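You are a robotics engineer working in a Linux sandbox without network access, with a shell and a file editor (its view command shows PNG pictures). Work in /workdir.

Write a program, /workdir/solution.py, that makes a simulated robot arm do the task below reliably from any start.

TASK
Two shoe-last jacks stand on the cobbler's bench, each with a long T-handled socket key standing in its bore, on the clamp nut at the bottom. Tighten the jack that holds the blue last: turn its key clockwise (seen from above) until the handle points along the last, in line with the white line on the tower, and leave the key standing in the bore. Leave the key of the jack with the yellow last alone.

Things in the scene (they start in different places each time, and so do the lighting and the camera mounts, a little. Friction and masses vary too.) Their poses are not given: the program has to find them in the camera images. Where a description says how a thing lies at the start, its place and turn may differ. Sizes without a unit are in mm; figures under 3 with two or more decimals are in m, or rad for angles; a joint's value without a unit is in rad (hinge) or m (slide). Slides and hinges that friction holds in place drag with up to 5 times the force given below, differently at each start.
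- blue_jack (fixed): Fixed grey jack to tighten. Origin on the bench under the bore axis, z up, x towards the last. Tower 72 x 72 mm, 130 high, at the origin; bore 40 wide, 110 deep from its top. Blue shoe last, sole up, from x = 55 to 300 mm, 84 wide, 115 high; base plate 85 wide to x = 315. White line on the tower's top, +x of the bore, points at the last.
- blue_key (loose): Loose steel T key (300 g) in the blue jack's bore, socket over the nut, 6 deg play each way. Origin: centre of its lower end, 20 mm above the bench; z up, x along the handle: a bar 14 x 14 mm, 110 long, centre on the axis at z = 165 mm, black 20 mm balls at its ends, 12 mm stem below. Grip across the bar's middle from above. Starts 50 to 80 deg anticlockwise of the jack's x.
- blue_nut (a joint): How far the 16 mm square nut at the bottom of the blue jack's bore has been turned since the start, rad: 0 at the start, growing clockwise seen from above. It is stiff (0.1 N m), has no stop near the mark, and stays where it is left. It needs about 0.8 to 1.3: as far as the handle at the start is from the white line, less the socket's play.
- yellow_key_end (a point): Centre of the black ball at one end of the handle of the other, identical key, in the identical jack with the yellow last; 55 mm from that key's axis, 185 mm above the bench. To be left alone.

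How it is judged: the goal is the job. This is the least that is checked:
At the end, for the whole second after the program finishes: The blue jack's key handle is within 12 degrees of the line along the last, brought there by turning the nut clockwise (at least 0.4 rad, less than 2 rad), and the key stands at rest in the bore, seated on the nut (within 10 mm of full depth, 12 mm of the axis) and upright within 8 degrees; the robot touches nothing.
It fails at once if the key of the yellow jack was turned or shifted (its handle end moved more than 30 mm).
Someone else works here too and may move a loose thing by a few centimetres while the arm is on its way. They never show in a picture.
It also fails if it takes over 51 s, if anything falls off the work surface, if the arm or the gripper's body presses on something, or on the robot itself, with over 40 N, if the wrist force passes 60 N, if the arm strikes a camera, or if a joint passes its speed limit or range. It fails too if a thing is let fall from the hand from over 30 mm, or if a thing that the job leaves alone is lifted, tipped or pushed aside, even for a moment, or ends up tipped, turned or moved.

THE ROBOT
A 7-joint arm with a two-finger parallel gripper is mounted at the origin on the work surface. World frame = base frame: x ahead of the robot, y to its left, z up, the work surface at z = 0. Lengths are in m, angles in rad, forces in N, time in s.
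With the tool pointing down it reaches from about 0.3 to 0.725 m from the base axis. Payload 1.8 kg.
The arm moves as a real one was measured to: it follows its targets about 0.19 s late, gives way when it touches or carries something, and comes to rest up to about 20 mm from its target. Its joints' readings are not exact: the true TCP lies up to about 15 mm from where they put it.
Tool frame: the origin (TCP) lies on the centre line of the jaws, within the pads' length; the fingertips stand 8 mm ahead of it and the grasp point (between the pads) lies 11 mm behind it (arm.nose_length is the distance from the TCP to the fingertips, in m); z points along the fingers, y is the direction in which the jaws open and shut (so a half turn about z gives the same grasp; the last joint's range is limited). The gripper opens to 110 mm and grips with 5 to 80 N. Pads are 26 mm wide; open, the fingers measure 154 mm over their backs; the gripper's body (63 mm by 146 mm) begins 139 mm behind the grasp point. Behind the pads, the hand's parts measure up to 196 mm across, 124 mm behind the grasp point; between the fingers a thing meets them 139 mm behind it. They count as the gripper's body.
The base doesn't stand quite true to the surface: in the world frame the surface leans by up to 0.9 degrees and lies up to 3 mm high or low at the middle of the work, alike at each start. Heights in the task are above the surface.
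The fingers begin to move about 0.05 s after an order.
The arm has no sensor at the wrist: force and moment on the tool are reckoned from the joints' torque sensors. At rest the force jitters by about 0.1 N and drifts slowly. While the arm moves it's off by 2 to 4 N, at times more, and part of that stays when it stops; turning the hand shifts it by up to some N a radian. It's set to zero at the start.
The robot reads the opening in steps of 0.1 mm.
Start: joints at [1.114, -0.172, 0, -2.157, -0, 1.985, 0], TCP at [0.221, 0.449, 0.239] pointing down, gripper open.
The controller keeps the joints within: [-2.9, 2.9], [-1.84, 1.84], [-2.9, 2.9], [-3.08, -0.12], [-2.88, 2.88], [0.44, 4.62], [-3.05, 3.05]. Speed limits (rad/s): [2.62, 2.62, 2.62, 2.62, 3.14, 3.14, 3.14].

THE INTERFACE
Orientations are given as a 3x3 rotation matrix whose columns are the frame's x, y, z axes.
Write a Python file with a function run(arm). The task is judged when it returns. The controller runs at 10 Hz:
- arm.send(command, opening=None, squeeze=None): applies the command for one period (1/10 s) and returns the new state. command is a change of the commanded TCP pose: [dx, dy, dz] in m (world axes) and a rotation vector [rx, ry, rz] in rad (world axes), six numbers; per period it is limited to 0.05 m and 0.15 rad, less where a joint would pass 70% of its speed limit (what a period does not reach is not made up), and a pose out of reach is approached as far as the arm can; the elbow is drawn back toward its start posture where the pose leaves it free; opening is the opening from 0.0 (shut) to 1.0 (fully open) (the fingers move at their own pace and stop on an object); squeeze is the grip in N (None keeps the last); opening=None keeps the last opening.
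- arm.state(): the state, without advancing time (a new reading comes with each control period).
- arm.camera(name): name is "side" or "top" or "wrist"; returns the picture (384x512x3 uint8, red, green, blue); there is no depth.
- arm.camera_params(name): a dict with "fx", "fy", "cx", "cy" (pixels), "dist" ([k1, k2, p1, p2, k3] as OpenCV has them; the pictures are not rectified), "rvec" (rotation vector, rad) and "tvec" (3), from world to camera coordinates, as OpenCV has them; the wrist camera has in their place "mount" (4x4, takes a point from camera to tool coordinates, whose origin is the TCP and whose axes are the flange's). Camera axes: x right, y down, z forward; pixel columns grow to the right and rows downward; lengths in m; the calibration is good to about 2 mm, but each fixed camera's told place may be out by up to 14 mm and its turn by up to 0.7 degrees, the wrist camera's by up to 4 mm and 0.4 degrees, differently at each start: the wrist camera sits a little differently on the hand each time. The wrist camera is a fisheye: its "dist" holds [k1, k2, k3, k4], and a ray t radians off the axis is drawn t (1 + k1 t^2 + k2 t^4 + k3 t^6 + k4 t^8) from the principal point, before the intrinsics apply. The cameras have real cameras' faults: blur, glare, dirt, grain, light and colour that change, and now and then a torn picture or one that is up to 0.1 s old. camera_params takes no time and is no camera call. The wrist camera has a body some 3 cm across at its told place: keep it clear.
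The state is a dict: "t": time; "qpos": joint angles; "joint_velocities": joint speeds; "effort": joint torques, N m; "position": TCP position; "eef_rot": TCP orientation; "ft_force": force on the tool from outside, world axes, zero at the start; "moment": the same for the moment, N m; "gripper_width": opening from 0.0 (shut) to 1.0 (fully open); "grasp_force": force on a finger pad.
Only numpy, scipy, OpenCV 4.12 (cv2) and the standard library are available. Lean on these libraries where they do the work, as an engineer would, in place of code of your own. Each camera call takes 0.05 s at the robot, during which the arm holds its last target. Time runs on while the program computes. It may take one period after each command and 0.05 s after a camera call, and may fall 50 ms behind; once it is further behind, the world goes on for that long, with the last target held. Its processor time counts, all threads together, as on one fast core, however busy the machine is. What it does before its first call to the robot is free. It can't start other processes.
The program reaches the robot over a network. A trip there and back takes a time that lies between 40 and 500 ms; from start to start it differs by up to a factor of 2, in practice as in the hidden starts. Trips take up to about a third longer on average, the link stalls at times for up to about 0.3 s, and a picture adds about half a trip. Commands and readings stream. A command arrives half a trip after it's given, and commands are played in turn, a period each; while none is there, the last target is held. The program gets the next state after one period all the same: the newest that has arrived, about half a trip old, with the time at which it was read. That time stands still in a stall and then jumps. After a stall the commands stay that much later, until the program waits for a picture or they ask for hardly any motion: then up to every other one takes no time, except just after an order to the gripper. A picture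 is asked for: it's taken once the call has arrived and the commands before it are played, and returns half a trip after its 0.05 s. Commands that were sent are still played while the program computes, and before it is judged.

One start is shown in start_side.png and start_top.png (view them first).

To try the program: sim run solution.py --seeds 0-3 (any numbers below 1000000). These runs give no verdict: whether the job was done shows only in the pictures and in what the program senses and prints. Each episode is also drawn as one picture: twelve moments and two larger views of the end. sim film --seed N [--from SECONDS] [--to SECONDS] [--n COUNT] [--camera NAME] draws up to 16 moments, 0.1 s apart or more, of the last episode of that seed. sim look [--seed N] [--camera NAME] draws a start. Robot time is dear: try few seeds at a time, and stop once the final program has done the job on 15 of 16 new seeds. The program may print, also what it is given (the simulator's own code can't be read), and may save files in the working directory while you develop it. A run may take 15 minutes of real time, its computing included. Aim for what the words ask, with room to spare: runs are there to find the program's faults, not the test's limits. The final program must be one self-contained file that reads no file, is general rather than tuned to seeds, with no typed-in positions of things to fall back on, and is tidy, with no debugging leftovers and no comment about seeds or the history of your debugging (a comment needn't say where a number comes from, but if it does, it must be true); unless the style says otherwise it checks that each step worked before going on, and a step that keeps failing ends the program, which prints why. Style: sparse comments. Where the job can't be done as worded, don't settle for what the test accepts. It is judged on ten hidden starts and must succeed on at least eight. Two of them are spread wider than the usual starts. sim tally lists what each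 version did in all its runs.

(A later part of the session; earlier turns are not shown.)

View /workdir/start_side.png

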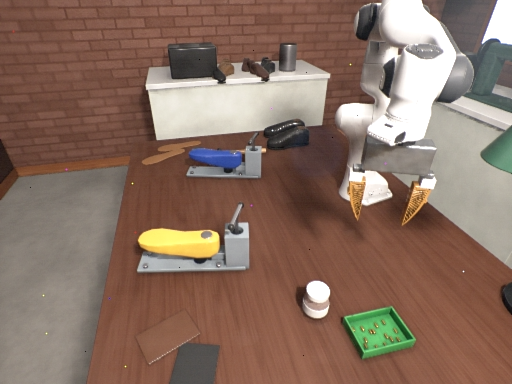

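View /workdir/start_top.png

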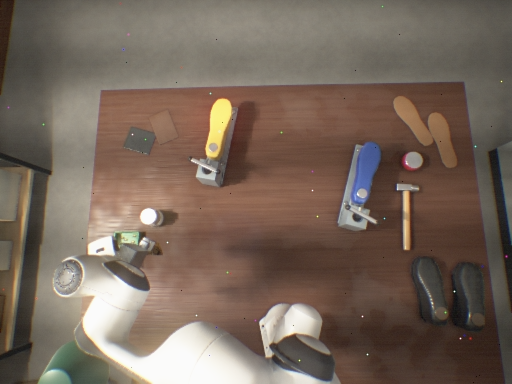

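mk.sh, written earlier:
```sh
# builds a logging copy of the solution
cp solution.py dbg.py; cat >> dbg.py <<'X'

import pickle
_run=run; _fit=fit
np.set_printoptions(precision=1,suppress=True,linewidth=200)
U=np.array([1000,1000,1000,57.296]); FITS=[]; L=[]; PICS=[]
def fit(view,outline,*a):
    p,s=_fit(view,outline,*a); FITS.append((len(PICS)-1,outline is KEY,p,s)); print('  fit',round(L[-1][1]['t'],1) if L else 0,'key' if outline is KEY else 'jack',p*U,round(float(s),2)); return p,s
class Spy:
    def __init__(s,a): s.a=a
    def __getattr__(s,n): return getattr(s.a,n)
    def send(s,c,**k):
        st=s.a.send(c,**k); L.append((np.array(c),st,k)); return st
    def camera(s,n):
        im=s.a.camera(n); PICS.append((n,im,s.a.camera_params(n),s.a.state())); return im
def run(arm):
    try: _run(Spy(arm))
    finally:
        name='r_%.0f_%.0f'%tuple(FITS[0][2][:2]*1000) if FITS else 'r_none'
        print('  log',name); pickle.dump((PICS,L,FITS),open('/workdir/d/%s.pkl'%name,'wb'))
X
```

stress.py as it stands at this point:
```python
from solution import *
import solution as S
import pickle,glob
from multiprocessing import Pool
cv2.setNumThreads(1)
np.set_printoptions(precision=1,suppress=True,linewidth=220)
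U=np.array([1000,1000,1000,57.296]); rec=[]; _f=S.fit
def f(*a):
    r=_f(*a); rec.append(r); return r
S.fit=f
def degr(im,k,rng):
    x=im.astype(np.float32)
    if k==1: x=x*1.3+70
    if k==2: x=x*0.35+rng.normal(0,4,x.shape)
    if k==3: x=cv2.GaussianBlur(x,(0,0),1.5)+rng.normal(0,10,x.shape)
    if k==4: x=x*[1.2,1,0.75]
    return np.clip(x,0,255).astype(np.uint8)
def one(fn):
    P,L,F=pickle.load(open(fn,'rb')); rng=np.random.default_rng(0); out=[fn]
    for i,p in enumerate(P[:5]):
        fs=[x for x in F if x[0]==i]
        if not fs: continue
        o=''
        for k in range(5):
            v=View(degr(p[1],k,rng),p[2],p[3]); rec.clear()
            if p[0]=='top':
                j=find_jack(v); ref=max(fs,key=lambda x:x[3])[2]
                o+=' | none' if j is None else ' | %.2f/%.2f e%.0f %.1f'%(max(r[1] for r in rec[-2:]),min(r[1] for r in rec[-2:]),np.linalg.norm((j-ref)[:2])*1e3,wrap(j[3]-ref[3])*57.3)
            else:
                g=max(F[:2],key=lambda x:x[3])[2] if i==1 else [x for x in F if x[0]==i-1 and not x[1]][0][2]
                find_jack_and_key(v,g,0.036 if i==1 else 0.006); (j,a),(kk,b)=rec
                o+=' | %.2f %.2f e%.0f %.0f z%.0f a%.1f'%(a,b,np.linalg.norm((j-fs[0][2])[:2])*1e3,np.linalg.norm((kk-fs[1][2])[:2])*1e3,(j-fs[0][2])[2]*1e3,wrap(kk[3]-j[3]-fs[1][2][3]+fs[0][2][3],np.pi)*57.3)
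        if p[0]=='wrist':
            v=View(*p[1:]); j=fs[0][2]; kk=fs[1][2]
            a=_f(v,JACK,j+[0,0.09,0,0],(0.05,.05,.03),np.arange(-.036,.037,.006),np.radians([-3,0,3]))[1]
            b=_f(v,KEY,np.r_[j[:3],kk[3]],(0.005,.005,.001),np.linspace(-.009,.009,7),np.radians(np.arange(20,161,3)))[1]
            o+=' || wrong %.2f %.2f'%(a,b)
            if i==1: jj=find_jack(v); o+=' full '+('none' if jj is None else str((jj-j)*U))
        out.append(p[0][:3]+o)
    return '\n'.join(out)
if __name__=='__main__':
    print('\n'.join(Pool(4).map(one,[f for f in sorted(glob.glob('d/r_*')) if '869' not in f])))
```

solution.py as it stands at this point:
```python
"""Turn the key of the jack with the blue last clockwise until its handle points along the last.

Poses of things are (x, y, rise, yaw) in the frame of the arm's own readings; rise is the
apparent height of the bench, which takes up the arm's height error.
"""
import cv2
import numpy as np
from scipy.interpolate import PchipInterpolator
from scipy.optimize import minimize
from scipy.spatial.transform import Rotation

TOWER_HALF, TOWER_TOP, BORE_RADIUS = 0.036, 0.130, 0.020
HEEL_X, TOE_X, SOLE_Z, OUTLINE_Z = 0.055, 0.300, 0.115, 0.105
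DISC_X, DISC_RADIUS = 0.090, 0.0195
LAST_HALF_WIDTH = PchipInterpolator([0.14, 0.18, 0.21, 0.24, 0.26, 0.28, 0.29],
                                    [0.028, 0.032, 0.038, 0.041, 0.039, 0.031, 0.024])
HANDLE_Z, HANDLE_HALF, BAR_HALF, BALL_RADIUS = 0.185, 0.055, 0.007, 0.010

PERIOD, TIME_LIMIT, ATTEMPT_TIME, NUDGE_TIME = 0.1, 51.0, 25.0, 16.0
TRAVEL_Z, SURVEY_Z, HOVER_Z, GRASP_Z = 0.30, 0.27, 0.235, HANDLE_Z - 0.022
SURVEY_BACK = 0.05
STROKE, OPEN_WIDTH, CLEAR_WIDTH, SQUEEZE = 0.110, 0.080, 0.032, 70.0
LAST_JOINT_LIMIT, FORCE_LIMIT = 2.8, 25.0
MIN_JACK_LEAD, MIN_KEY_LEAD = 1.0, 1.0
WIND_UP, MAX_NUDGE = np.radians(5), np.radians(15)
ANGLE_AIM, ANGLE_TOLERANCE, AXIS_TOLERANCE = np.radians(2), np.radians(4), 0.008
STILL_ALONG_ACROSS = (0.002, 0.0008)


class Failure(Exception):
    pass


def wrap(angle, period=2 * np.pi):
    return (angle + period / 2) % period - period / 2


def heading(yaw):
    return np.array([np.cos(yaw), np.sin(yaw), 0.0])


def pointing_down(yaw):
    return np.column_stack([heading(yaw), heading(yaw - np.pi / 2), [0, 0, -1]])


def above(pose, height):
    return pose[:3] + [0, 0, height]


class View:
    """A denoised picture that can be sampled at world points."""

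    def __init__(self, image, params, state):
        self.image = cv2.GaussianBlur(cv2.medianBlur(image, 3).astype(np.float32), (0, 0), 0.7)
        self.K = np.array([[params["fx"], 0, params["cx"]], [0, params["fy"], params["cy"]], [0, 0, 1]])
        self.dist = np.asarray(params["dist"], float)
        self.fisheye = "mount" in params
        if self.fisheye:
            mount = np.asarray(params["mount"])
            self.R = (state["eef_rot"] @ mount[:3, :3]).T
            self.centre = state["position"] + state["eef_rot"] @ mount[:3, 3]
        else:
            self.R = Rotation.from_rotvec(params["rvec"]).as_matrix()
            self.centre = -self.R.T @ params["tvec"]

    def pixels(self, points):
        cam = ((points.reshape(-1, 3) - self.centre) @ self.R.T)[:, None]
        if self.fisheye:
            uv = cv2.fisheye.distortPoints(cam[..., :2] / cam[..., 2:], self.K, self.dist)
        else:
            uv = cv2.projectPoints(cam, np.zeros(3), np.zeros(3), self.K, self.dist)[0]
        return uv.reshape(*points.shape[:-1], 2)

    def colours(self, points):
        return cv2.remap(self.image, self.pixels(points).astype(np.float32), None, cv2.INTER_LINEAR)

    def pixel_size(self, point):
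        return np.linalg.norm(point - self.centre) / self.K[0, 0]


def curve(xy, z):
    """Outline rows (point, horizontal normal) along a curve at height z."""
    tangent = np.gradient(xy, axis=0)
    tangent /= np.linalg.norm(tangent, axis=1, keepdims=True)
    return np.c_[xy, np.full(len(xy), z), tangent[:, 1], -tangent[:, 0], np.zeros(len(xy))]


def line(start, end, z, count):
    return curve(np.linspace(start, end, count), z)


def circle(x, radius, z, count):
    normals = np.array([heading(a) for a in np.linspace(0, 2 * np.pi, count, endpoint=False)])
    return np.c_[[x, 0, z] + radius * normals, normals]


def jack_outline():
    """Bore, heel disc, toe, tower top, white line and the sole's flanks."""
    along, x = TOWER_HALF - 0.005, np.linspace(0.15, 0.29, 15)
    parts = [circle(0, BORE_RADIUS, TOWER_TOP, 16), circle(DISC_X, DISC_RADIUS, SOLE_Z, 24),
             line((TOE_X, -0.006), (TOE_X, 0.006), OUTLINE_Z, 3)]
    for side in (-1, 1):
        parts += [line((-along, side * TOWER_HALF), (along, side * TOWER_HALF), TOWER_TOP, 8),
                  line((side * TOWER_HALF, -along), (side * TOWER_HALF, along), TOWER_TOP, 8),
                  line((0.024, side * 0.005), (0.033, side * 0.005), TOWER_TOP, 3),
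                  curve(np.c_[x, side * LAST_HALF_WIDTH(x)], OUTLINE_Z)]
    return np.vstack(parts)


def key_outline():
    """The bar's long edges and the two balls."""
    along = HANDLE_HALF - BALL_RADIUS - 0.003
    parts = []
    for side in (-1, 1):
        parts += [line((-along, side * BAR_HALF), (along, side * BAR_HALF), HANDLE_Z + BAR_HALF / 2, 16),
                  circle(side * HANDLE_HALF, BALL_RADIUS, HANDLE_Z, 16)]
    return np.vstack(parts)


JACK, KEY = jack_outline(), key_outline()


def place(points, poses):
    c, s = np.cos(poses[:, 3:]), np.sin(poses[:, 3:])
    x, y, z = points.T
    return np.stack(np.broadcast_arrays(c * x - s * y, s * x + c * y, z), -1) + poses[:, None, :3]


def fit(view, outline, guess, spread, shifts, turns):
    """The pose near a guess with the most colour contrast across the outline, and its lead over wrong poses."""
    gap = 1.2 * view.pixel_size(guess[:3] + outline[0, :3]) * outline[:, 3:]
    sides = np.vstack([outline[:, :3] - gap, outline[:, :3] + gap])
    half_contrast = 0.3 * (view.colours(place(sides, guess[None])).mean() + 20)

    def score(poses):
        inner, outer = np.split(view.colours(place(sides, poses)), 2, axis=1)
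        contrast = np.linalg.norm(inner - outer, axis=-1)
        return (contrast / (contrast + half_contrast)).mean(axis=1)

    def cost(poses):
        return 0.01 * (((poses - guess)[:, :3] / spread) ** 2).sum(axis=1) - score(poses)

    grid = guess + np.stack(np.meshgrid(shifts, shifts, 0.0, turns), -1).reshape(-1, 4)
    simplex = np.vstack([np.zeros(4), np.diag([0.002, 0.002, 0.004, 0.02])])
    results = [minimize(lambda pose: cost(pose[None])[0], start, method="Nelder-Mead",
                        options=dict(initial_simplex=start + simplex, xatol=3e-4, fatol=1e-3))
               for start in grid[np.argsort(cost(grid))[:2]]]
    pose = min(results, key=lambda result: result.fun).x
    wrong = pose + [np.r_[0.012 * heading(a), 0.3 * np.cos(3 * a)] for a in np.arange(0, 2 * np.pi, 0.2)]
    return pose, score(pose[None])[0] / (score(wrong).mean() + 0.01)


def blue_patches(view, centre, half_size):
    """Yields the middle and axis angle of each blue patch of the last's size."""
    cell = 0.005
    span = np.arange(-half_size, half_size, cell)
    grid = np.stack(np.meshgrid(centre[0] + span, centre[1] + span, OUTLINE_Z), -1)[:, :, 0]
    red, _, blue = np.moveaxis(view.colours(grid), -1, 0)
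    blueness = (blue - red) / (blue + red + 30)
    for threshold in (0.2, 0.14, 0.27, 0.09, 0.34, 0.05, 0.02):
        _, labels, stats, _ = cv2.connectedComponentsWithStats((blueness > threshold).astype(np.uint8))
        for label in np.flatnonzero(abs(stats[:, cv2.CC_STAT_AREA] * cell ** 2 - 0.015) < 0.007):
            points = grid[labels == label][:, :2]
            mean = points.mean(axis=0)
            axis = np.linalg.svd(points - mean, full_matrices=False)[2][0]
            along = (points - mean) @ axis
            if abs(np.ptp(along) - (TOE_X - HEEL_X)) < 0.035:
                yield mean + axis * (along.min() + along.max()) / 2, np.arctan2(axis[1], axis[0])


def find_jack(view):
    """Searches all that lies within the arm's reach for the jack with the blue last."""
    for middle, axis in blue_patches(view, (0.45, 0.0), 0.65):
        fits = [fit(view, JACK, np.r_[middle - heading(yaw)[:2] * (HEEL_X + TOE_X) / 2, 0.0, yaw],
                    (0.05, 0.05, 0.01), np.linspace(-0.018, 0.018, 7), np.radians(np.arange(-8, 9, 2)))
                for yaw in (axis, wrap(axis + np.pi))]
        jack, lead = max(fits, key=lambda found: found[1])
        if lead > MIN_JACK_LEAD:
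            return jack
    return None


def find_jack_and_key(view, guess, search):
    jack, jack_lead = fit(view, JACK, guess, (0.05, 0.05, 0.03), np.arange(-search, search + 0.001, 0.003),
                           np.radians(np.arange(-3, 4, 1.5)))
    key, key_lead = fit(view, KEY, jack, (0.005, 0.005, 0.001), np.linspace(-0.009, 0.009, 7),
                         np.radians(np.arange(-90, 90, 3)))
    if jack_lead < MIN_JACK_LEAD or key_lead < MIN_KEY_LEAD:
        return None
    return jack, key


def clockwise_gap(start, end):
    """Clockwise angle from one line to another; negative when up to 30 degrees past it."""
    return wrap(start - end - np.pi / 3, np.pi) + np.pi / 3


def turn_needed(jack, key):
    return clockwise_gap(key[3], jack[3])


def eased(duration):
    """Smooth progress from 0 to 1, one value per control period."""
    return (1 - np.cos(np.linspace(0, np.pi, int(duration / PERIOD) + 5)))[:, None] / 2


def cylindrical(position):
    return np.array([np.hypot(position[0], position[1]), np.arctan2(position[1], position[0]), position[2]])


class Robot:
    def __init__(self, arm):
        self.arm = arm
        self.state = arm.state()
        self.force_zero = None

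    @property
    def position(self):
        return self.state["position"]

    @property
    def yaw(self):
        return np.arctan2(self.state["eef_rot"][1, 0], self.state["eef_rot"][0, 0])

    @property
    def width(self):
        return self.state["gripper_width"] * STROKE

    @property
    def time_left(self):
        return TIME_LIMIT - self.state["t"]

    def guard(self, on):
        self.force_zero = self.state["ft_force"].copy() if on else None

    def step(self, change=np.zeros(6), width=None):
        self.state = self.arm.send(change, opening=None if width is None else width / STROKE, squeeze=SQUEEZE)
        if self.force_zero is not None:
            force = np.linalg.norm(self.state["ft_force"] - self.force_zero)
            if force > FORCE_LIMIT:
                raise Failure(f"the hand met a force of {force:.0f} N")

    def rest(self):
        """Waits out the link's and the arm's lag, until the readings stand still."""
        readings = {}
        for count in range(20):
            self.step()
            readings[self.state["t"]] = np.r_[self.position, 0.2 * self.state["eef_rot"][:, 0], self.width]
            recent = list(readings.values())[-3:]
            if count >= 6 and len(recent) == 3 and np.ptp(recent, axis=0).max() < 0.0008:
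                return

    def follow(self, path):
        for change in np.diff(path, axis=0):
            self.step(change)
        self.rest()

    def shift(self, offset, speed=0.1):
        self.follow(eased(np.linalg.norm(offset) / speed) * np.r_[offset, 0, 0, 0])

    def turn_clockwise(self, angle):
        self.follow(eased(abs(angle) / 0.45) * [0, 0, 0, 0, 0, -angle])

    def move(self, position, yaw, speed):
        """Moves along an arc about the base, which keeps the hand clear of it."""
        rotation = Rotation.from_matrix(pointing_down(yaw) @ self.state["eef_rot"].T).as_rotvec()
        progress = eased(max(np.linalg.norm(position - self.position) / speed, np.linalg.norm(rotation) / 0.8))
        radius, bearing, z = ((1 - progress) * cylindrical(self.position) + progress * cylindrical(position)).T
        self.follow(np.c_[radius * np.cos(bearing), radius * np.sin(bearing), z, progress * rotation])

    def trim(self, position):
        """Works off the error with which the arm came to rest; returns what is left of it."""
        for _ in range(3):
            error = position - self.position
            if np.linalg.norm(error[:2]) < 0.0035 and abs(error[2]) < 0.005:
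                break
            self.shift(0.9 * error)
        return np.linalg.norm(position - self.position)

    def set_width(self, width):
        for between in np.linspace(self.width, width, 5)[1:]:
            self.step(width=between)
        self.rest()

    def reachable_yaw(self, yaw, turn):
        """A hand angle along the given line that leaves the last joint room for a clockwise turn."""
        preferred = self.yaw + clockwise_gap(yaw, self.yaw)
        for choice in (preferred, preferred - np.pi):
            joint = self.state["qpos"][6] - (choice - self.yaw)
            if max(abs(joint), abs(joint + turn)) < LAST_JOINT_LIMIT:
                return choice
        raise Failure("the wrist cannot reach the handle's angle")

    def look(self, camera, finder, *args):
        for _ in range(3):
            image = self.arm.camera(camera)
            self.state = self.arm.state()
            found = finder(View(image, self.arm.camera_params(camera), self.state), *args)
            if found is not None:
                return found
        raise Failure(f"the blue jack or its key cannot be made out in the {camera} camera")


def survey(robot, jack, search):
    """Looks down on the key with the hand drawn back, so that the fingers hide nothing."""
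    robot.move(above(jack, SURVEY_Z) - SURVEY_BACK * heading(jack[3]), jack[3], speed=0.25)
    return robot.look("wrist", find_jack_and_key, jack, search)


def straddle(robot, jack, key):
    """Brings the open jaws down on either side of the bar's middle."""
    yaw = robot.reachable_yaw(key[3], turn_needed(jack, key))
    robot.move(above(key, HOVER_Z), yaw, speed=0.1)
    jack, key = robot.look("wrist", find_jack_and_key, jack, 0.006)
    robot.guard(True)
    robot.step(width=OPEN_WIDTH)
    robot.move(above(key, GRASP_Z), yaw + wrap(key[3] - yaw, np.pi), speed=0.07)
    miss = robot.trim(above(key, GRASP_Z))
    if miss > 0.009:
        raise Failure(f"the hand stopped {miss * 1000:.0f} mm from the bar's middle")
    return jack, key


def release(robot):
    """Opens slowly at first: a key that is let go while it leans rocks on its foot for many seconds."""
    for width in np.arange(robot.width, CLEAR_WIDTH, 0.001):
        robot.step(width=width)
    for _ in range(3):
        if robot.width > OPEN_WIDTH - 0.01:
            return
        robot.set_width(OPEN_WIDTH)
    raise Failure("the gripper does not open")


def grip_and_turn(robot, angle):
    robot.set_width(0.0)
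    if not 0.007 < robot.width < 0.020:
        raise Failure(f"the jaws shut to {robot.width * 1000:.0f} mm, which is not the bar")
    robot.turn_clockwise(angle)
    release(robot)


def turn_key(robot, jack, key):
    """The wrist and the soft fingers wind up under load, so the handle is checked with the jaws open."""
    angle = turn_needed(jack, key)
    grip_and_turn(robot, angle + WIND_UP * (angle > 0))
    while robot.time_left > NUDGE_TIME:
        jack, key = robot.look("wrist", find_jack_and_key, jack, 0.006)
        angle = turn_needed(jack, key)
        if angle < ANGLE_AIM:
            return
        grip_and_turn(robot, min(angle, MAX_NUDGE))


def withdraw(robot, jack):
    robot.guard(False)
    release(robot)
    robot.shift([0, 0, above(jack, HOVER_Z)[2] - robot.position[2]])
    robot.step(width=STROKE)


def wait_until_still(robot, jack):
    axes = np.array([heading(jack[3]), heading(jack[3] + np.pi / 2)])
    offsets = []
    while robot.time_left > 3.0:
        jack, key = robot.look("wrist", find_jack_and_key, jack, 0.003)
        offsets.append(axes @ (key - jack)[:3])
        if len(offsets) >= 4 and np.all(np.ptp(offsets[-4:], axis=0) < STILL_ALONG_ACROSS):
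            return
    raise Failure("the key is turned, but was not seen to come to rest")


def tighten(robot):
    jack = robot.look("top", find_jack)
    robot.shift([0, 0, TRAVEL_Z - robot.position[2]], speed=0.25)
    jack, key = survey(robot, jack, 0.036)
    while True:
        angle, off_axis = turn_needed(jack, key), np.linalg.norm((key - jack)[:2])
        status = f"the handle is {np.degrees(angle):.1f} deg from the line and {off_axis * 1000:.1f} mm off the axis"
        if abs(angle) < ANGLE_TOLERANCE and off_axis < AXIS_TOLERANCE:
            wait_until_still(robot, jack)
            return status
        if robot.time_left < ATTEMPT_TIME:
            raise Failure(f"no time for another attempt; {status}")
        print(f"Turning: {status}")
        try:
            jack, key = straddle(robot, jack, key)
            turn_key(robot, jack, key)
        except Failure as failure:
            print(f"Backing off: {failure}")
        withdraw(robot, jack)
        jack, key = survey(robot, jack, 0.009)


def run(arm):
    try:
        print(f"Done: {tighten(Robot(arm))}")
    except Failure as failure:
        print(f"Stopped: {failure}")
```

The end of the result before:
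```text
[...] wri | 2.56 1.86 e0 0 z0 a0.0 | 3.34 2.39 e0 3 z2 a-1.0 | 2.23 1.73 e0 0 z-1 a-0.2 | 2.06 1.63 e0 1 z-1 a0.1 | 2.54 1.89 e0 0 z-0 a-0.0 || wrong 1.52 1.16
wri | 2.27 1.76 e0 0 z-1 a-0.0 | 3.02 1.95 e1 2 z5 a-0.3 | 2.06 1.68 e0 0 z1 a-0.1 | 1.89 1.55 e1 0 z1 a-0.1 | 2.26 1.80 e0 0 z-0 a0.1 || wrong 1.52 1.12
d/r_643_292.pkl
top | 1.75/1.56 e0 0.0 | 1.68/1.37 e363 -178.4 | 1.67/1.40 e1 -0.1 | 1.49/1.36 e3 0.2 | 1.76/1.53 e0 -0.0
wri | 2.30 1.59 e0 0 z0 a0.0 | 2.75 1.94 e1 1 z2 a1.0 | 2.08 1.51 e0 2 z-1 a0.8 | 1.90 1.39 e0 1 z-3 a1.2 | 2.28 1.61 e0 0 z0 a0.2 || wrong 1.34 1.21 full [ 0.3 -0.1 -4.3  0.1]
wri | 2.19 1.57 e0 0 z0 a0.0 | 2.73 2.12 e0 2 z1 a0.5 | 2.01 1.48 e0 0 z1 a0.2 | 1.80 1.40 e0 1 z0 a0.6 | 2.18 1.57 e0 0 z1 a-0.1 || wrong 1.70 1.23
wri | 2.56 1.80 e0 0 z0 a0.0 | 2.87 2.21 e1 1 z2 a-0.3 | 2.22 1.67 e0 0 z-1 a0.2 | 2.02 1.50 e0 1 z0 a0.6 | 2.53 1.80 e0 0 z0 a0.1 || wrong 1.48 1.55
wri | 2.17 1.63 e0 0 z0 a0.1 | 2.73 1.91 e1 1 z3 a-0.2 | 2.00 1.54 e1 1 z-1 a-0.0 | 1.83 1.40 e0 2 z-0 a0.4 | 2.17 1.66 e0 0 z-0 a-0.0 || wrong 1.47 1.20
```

```bash
cd /workdir; python3 - <<'E'
s=open('solution.py').read()
a=s.index('def fit('); b=s.index('def clockwise_gap')
s=s[:a]+'''def fit(view, outline, guess, spread, shifts, turns):
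    """The pose near a guess with the most colour contrast across the outline.

    Also returns that contrast's score, and its ratio to the score of poses that are somewhat off.
    """
    gap = 1.2 * view.pixel_size(guess[:3] + outline[0, :3]) * outline[:, 3:]
    sides = np.vstack([outline[:, :3] - gap, outline[:, :3] + gap])
    half_contrast = 0.3 * (view.colours(place(sides, guess[None])).mean() + 20)

    def score(poses):
        inner, outer = np.split(view.colours(place(sides, poses)), 2, axis=1)
        contrast = np.linalg.norm(inner - outer, axis=-1)
        return (contrast / (contrast + half_contrast)).mean(axis=1)

    def cost(poses):
        return 0.01 * (((poses - guess)[:, :3] / spread) ** 2).sum(axis=1) - score(poses)

    grid = guess + np.stack(np.meshgrid(shifts, shifts, 0.0, turns), -1).reshape(-1, 4)
    simplex = np.vstack([np.zeros(4), np.diag([0.002, 0.002, 0.004, 0.02])])
    results = [minimize(lambda pose: cost(pose[None])[0], start, method="Nelder-Mead",
                        options=dict(initial_simplex=start + simplex, xatol=3e-4, fatol=1e-3))
               for start in grid[np.argsort(cost(grid))[:2]]]
    pose = min(results, key=lambda result: result.fun).x
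    best = score(pose[None])[0]
    off = pose + [np.r_[0.012 * heading(a), 0.3 * np.cos(3 * a)] for a in np.arange(0, 2 * np.pi, 0.2)]
    return Fit(pose, best, best / (score(off).mean() + 0.01))


def blue_patches(view):
    """Middle and axis angle of the bluish patches in front of the robot, the most last-sized first."""
    cell = 0.005
    grid = np.stack(np.meshgrid(np.arange(0.1, 1.15, cell), np.arange(-0.7, 0.7, cell), OUTLINE_Z), -1)[:, :, 0]
    red, _, blue = np.moveaxis(view.colours(grid), -1, 0)
    blueness = (blue - red) / (blue + red + 30)
    patches = []
    for threshold in np.arange(-0.1, 0.4, 0.02):
        _, labels, stats, _ = cv2.connectedComponentsWithStats((blueness > threshold).astype(np.uint8))
        area_errors = abs(stats[:, cv2.CC_STAT_AREA] * cell ** 2 / LAST_AREA - 1)
        for label in np.flatnonzero(area_errors < 0.5):
            points = grid[labels == label][:, :2]
            mean = points.mean(axis=0)
            axis = np.linalg.svd(points - mean, full_matrices=False)[2][0]
            along = (points - mean) @ axis
            length_error = abs(np.ptp(along) / (TOE_X - HEEL_X) - 1)
            if length_error < 0.15:
                misfit = area_errors[label] + 3 * length_error - blueness[labels == label].mean()
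                patches.append((misfit, mean + axis * (along.min() + along.max()) / 2, np.arctan2(axis[1], axis[0])))
    return [patch[1:] for patch in sorted(patches, key=lambda patch: patch[0])]


def find_jack(view):
    """Fits the jack to a blue patch both ways round; one way must be clearly the better."""
    for middle, axis in blue_patches(view)[:2]:
        fits = [fit(view, JACK, np.r_[middle - heading(yaw)[:2] * (HEEL_X + TOE_X) / 2, 0.0, yaw],
                    (0.05, 0.05, 0.01), np.linspace(-0.018, 0.018, 7), np.radians(np.arange(-8, 9, 2)))
                for yaw in (axis, wrap(axis + np.pi))]
        worse, better = sorted(fits, key=lambda found: found.score)
        if better.score > MIN_WAY_LEAD * worse.score:
            return better.pose
    return None


def find_jack_and_key(view, guess, search, key_yaw=None):
    """Refines the jack's pose and finds its key, at any angle or close to key_yaw."""
    jack = fit(view, JACK, guess, (0.05, 0.05, 0.03), np.arange(-search, search + 0.001, 0.003),
               np.radians(np.arange(-3, 4, 1.5)))
    yaw, span = (jack.pose[3], 90) if key_yaw is None else (key_yaw, 24)
    key = fit(view, KEY, np.r_[jack.pose[:3], yaw], (0.005, 0.005, 0.001), np.linspace(-0.009, 0.009, 7),
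              np.radians(np.arange(-span, span, 3)))
    if jack.lead < MIN_JACK_LEAD or key.lead < MIN_KEY_LEAD:
        return None
    return jack.pose, key.pose


'''+s[b:]
s=s.replace("MIN_JACK_LEAD, MIN_KEY_LEAD = 1.0, 1.0","MIN_WAY_LEAD, MIN_JACK_LEAD, MIN_KEY_LEAD = 1.3, 1.6, 1.28")
s=s.replace('import cv2\n','from collections import namedtuple\n\nimport cv2\n')
s=s.replace('class Failure','Fit = namedtuple("Fit", "pose score lead")\n\n\nclass Failure').replace("0.0008)\n\n\nFit","0.0008)\n\nFit")
s=s.replace("DISC_X, DISC_RADIUS = 0.090, 0.0195","DISC_X, DISC_RADIUS, LAST_AREA = 0.090, 0.0195, 0.0145")
s=s.replace('''find_jack_and_key, jack, 0.006)
        angle =''','''find_jack_and_key, jack, 0.006, robot.yaw)
        angle =''')
s=s.replace('''    jack = robot.look("top", find_jack)
    robot.shift([0, 0, TRAVEL_Z - robot.position[2]], speed=0.25)
    jack, key = survey(robot, jack, 0.036)
''','''    robot.shift([0, 0, TRAVEL_Z - robot.position[2]], speed=0.25)
    jack, key = locate(robot)
''')
s=s.replace('''def straddle(''','''def locate(robot):
    try:
        return survey(robot, robot.look("top", find_jack), 0.039)
    except Failure as failure:
        print(f"Searching with the wrist camera: {failure}")
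    robot.move(OVERVIEW, 0.0, speed=0.25)
    return survey(robot, robot.look("wrist", find_jack), 0.039)


def straddle(''')
s=s.replace("SURVEY_BACK = 0.05\n","SURVEY_BACK = 0.05\nOVERVIEW = np.array([0.42, 0.0, 0.38])\n")
s=s.replace('''        if robot.time_left < ATTEMPT_TIME:''','''        if robot.time_left < ATTEMPT_TIME:''')
open('solution.py','w').write(s)
m=open('mk.sh').read()
m=m.replace("p,s=_fit(view,outline,*a);","r=_fit(view,outline,*a); p,s=r[:2];").replace("round(float(s),2)); return p,s","round(float(s),2),round(float(r[2]),2)); return r")
open('mk.sh','w').write(m)
t=open('stress.py').read()
t=t.replace("g=max(F[:2],key=lambda x:x[3])[2] if i==1 else [x for x in F if x[0]==i-1 and not x[1]][0][2]","g=max([x for x in F if x[0]==i-1 and not x[1]],key=lambda x:x[3])[2]")
t=t.replace("0.036 if i==1 else 0.006); (j,a),(kk,b)=rec","0.036 if P[i-1][0]=='top' else 0.006); (j,_,a),(kk,_,b)=rec").replace("if not fs: continue","if not fs: fs=F[:2]").replace("))[1]\n","))[2]\n")
t=t.replace("""        if p[0]=='wrist':""","""        if p[0]=='wrist' and P[i-1][0]=='top':""").replace("P[:5]","P[:3]")
open('stress.py','w').write(t)
E
OMP_NUM_THREADS=1 python3 stress.py
```

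```text
d/r_397_134.pkl
top | 0.28/0.15 e0 0.2 | none | 0.25/0.15 e0 -2.2 | none | none
top | 0.38/0.21 e0 0.1 | none | 0.34/0.21 e1 0.3 | 0.31/0.21 e0 -0.1 | 0.34/0.19 e0 0.0
wri | 2.38 1.65 e0 0 z0 a0.0 | 2.85 2.06 e1 1 z5 a-0.6 | 2.10 1.56 e0 1 z-1 a-0.4 | 1.94 1.45 e0 1 z-2 a-0.2 | 2.36 1.69 e0 0 z-0 a0.1 || wrong 1.34 1.12
d/r_471_-347.pkl
top | 0.59/0.33 e1 -0.2 | 0.40/0.22 e2 -0.6 | 0.54/0.32 e1 -0.1 | 0.48/0.33 e2 0.1 | 0.59/0.33 e1 -0.5
wri | 2.14 1.50 e0 0 z0 a0.0 | 2.27 1.54 e0 0 z-0 a-0.4 | 1.86 1.38 e0 4 z-2 a-1.0 | 1.68 1.31 e1 4 z-3 a-2.9 | 2.11 1.50 e0 0 z0 a-0.1 || wrong 1.39 1.11 full [ 1.2 -0.6 -8.7  0.1]
wri | 2.06 1.57 e0 0 z0 a0.0 | 2.16 1.66 e0 0 z-1 a0.1 | 1.78 1.50 e0 0 z1 a-0.2 | 1.64 1.38 e2 3 z3 a1.8 | 2.04 1.58 e0 0 z-1 a0.1
d/r_495_315.pkl
top | 0.57/0.30 e0 0.0 | none | 0.52/0.29 e1 0.0 | 0.48/0.30 e1 0.2 | 0.56/0.29 e1 -0.0
wri | 2.20 1.64 e0 0 z0 a0.0 | 2.59 1.61 e1 3 z5 a-0.6 | 2.05 1.56 e0 0 z1 a-0.2 | 1.88 1.46 e0 0 z-0 a-1.0 | 2.18 1.68 e0 0 z-1 a0.1 || wrong 1.24 1.22 full [ 0.7  0.1 -7.3  0.1]
wri | 2.12 1.70 e0 0 z0 a0.0 | 2.63 1.71 e1 2 z4 a-0.2 | 1.98 1.61 e0 0 z0 a-0.1 | 1.84 1.46 e1 1 z0 a0.3 | 2.13 1.73 e0 0 z-0 a-0.1
d/r_512_-270.pkl
top | 0.56/0.29 e1 0.2 | 0.32/0.18 e2 -1.3 | 0.51/0.30 e1 0.2 | 0.47/0.31 e2 -0.4 | 0.55/0.28 e1 0.3
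wri | 2.24 1.56 e0 0 z0 a0.0 | 2.40 1.61 e0 0 z0 a-0.1 | 1.95 1.42 e1 0 z-3 a-0.4 | 1.76 1.34 e1 2 z-1 a-0.1 | 2.22 1.56 e0 0 z-0 a-0.3 || wrong 1.35 1.16 full [ 1.4 -0.2 -6.9 -0.1]
wri | 2.20 1.55 e0 0 z0 a0.0 | 2.35 1.64 e0 0 z0 a-0.3 | 1.92 1.44 e0 3 z0 a-0.6 | 1.71 1.31 e1 2 z2 a-0.4 | 2.19 1.56 e1 2 z-1 a-0.3
d/r_524_-186.pkl
top | 0.53/0.30 e0 0.0 | 0.41/0.23 e1 -0.1 | 0.47/0.29 e0 0.1 | 0.44/0.30 e4 -1.2 | 0.54/0.29 e1 0.1
wri | 2.29 1.67 e0 0 z0 a0.0 | 2.87 2.03 e1 1 z5 a-0.3 | 2.07 1.56 e1 0 z-0 a-0.5 | 1.89 1.50 e0 0 z0 a-0.4 | 2.28 1.73 e0 0 z-0 a0.0 || wrong 1.42 1.13 full [ 0.  -0.3 -5.8 -0.1]
wri | 2.19 1.76 e0 0 z0 a0.0 | 2.65 2.17 e0 1 z2 a-0.4 | 1.94 1.66 e0 0 z-1 a-0.1 | 1.79 1.57 e0 0 z1 a-0.4 | 2.19 1.80 e0 0 z-0 a-0.2
d/r_643_292.pkl
top | 0.59/0.23 e0 0.0 | 0.27/0.14 e39 6.4 | 0.53/0.24 e1 -0.1 | 0.47/0.24 e2 0.2 | 0.58/0.23 e0 0.0
wri | 2.30 1.59 e0 0 z0 a0.0 | 2.75 1.94 e1 1 z2 a1.0 | 2.08 1.51 e0 2 z-1 a0.8 | 1.90 1.39 e0 1 z-3 a1.2 | 2.28 1.61 e0 0 z0 a0.2 || wrong 1.34 1.21 full [ 0.4 -0.1 -4.4  0. ]
wri | 2.19 1.57 e0 0 z0 a0.0 | 2.73 2.12 e0 2 z1 a0.5 | 2.01 1.48 e0 0 z1 a0.2 | 1.80 1.40 e0 1 z0 a0.6 | 2.18 1.57 e0 0 z1 a-0.1
```

```bash
cd /workdir; python3 - <<'E'
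s=open('solution.py').read()
s=s.replace("51.0, 25.0, 16.0","51.0, 21.0, 16.0").replace("robot.time_left < ATTEMPT_TIME:","robot.time_left < ATTEMPT_TIME + abs(angle) / TURN_SPEED:").replace("abs(angle) / 0.45","abs(angle) / TURN_SPEED")
s=s.replace("LAST_JOINT_LIMIT, FORCE_LIMIT = 2.8, 25.0","LAST_JOINT_LIMIT, FORCE_LIMIT, TURN_SPEED = 2.8, 25.0, 0.45")
open('solution.py','w').write(s)
E
sh mk.sh; sed "s/im=s.a.camera(n);/im=s.a.camera(n); im=im*0+255 if n=='top' else im;/" dbg.py > blind.py; sim run blind.py --seeds 20; sim run dbg.py --seeds 21
```

```text
seed 20: ran (10.19 s, 0.28 s of it while the program computed)
  peaks (forces smoothed over 0.04 s; joint_speed as a share of its limit): {'wrist_N': 1.28, 'joint_speed': 0.17}
  printed:
    Searching with the wrist camera: the blue jack or its key cannot be made out in the top camera
      fit 7.0 jack [ 870.5 -416.6    1.   166.5] 0.33 1.29
      fit 7.0 jack [ 560.  -346.6    1.7   -8.3] 0.35 1.38
      fit 7.0 jack [ 873.  -422.4   -0.1  165.2] 0.33 1.31
      fit 7.0 jack [ 560.9 -346.7    1.6   -8.5] 0.35 1.38
      fit 7.0 jack [ 870.5 -415.8    0.2  166.8] 0.33 1.3
      fit 7.0 jack [ 560.7 -346.1    2.3   -8.6] 0.36 1.39
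      fit 7.0 jack [ 869.8 -415.8    0.8  166.7] 0.33 1.3
      fit 7.0 jack [ 561.  -347.2    1.1   -8.5] 0.36 1.39
      fit 7.0 jack [ 870.1 -417.4    0.1  166.3] 0.33 1.3
      fit 7.0 jack [ 561.1 -347.9    0.1   -8.6] 0.36 1.38
      fit 7.0 jack [ 870.6 -419.5    1.   165.9] 0.33 1.3
      fit 7.0 jack [ 561.1 -347.4    1.    -8.5] 0.36 1.39
    Stopped: the blue jack or its key cannot be made out in the wrist camera
      log r_560_-347
seed 20 drawn, picture: /workdir/pics/film_14_20.png
1 run
seed 21: ran (35.78 s, 0.47 s of it while the program computed)
  peaks (forces smoothed over 0.04 s; joint_speed as a share of its limit): {'wrist_N': 4.15, 'joint_speed': 0.35}
  printed:
      fit 1.2 jack [901.3  51.5   1.9 167.6] 0.27 1.64
      fit 1.2 jack [546.4 153.4   1.6 -18.2] 0.58 1.8
      fit 5.1 jack [544.4 143.2  19.9 -19.4] 0.55 2.31
      fit 5.1 key [544.2 142.3  19.9  59.9] 0.47 1.59
    Turning: the handle is 79.3 deg from the line and 0.8 mm off the axis
      fit 8.7 jack [544.9 146.9  21.2 -19.6] 0.53 2.11
      fit 8.7 key [544.2 146.   21.1  60.2] 0.55 1.62
      fit 21.3 jack [544.7 143.1  14.8 -19.4] 0.52 2.43
      fit 21.3 key [543.7 142.5  14.7 -17.1] 0.53 1.68
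      fit 27.3 jack [544.6 143.2  15.5 -19.4] 0.52 2.45
      fit 27.3 key [543.5 142.4  15.5 -17.9] 0.55 1.71
      fit 31.4 jack [545.1 143.5  20.2 -19.4] 0.56 2.2
      fit 31.4 key [544.7 143.6  20.3 -17.9] 0.55 1.56
      fit 31.4 jack [545.1 143.5  20.2 -19.4] 0.56 2.19
      fit 31.4 key [544.8 143.7  20.2 -17.8] 0.55 1.56
      fit 31.4 jack [545.2 143.5  20.1 -19.4] 0.56 2.2
      fit 31.4 key [544.7 143.7  20.2 -17.9] 0.55 1.56
      fit 31.4 jack [545.1 143.5  19.7 -19.4] 0.56 2.19
      fit 31.4 key [544.7 143.6  19.8 -17.9] 0.55 1.56
      fit 31.4 jack [545.2 143.5  20.  -19.4] 0.56 2.2
      fit 31.4 key [544.8 143.7  20.1 -17.9] 0.55 1.56
    Done: the handle is 1.5 deg from the line and 0.4 mm off the axis
      log r_546_153
seed 21 drawn, picture: /workdir/pics/film_15_21.png
1 run
```

```bash
cd /workdir; python3 -c "
from solution import *
import pickle
P,L,F=pickle.load(open('d/r_560_-347.pkl','rb'))
v=View(*P[3][1:]);S=3;big=cv2.resize(P[3][1][...,::-1],None,fx=S,fy=S,interpolation=cv2.INTER_CUBIC)
for u in v.pixels(place(JACK[:,:3],F[1][2][None]))[0]: cv2.circle(big,tuple(np.round((u+.5)*S-.5).astype(int).tolist()),1,(0,255,0),-1)
cv2.imwrite('m.png',big); print(blue_patches(v))
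"
```

View /workdir/m.png

```text
[(array([ 0.72515824, -0.36413282]), np.float64(2.961101842095086)), (array([ 0.72500502, -0.3649712 ]), np.float64(2.9688724405928246)), (array([ 0.72498482, -0.36508918]), np.float64(2.9729436390603152)), (array([ 0.72539686, -0.36514513]), np.float64(2.9746343661791643)), (array([0.1296231 , 0.43823406]), np.float64(1.6469294833560286)), (array([ 0.72539578, -0.36516302]), np.float64(2.973830053786521)), (array([ 0.72661379, -0.36557516]), np.float64(2.983955298922795)), (array([0.12857055, 0.43775221]), np.float64(1.6413162886332435)), (array([ 0.72562806, -0.36611881]), np.float64(2.981160706295892)), (array([0.12647216, 0.4403042 ]), np.float64(1.617763029860559))]
```

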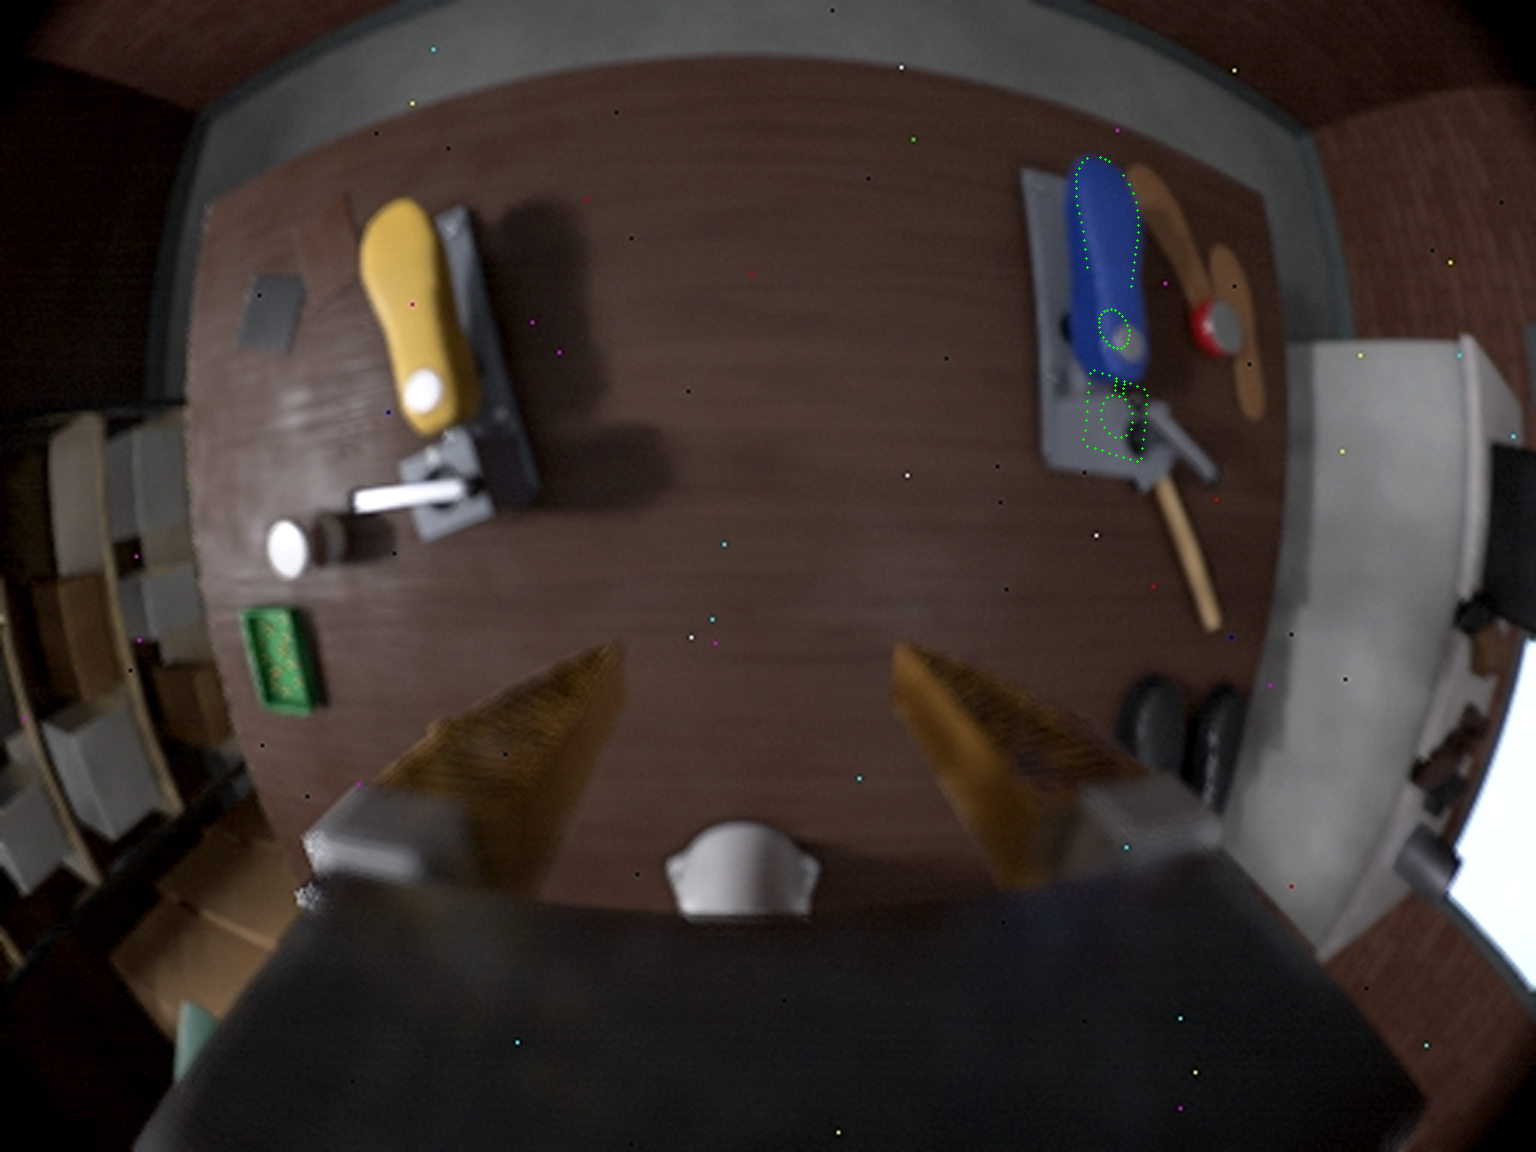

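```bash
cd /workdir; sed -i 's/np.linspace(-0.018, 0.018, 7), np.radians(np.arange(-8, 9, 2))/np.linspace(-0.036, 0.036, 13), np.radians(np.arange(-10, 11, 2))/' solution.py; python3 -c "
from solution import *
import solution as S,pickle,time
_f=S.fit
def f(*a):
    r=_f(*a); print(r); return r
S.fit=f
P,L,F=pickle.load(open('d/r_560_-347.pkl','rb'))
for i in (3,4,5): t=time.process_time(); print(find_jack(View(*P[i][1:])),time.process_time()-t)
P,L,F=pickle.load(open('d/r_546_153.pkl','rb'))
t=time.process_time(); print(find_jack(View(*P[0][1:])),time.process_time()-t)
"; mv d/r_560_-347.pkl d/ov.pkl; OMP_NUM_THREADS=1 python3 stress.py | grep -E "top|full" | sed 's/.*full/full/'
```

```text
Fit(pose=array([ 8.72968128e-01, -4.21003852e-01,  6.76854050e-05,  2.89196944e+00]), score=np.float32(0.33323857), lead=np.float32(1.3116026))
Fit(pose=array([ 0.54305921, -0.36851602,  0.01151975, -0.01742859]), score=np.float32(0.47450054), lead=np.float32(1.5927378))
[ 0.54305921 -0.36851602  0.01151975 -0.01742859] 0.395156823
Fit(pose=array([ 8.70409945e-01, -4.16550730e-01,  4.95562137e-04,  2.90446590e+00]), score=np.float32(0.33354768), lead=np.float32(1.2993569))
Fit(pose=array([ 0.54337646, -0.36928486,  0.01042609, -0.01668691]), score=np.float32(0.47512788), lead=np.float32(1.586679))
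[ 0.54337646 -0.36928486  0.01042609 -0.01668691] 0.41208427699999994
Fit(pose=array([ 8.71632508e-01, -4.19869853e-01,  1.23571777e-03,  2.89054101e+00]), score=np.float32(0.33329195), lead=np.float32(1.3084385))
Fit(pose=array([ 0.54339924, -0.36999674,  0.00976662, -0.01431268]), score=np.float32(0.47333765), lead=np.float32(1.5798228))
[ 0.54339924 -0.36999674  0.00976662 -0.01431268] 0.3800721010000001
Fit(pose=array([ 8.48718971e-01,  8.79040792e-02, -2.32397779e-03,  3.00484828e+00]), score=np.float32(0.30167836), lead=np.float32(1.5388677))
Fit(pose=array([ 0.54639276,  0.15337431,  0.00162344, -0.31794691]), score=np.float32(0.5832386), lead=np.float32(1.8037376))
[ 0.54639276  0.15337431  0.00162344 -0.31794691] 1.096059635
top | 0.28/0.15 e0 0.2 | none | 0.25/0.16 e0 -2.2 | 0.22/0.16 e2 -2.2 | none
top | 0.38/0.21 e0 0.1 | none | 0.34/0.21 e1 0.3 | 0.31/0.21 e0 -0.1 | 0.34/0.20 e0 0.0
top | 0.59/0.33 e1 -0.2 | 0.40/0.22 e2 -0.6 | 0.54/0.32 e1 -0.1 | 0.48/0.33 e2 0.1 | 0.59/0.33 e1 -0.5
full [ 1.2 -0.6 -8.7  0.1]
top | 0.57/0.31 e0 0.0 | none | 0.52/0.29 e1 0.0 | 0.48/0.30 e1 0.2 | 0.56/0.30 e1 -0.0
full [ 0.7  0.1 -7.3  0.1]
top | 0.56/0.29 e1 0.2 | 0.32/0.18 e2 -1.3 | 0.51/0.30 e1 0.2 | 0.47/0.31 e2 -0.4 | 0.55/0.29 e1 0.3
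full [ 1.4 -0.2 -6.9 -0.1]
top | 0.53/0.30 e0 0.0 | 0.41/0.23 e1 -0.1 | 0.47/0.29 e0 0.1 | 0.44/0.30 e4 -1.2 | 0.54/0.29 e1 0.1
full [ 0.  -0.3 -5.8 -0.1]
top | 0.58/0.30 e0 0.0 | 0.27/0.18 e1 -0.0 | 0.53/0.30 e0 -0.0 | 0.48/0.31 e1 -0.4 | 0.57/0.28 e0 0.1
full [ 0.1 -0.1 -4.7 -0. ]
top | 0.59/0.23 e0 0.0 | 0.29/0.14 e1 0.2 | 0.53/0.24 e1 -0.1 | 0.47/0.24 e2 0.2 | 0.58/0.23 e0 0.0
full [ 0.4 -0.1 -4.4  0. ]
```

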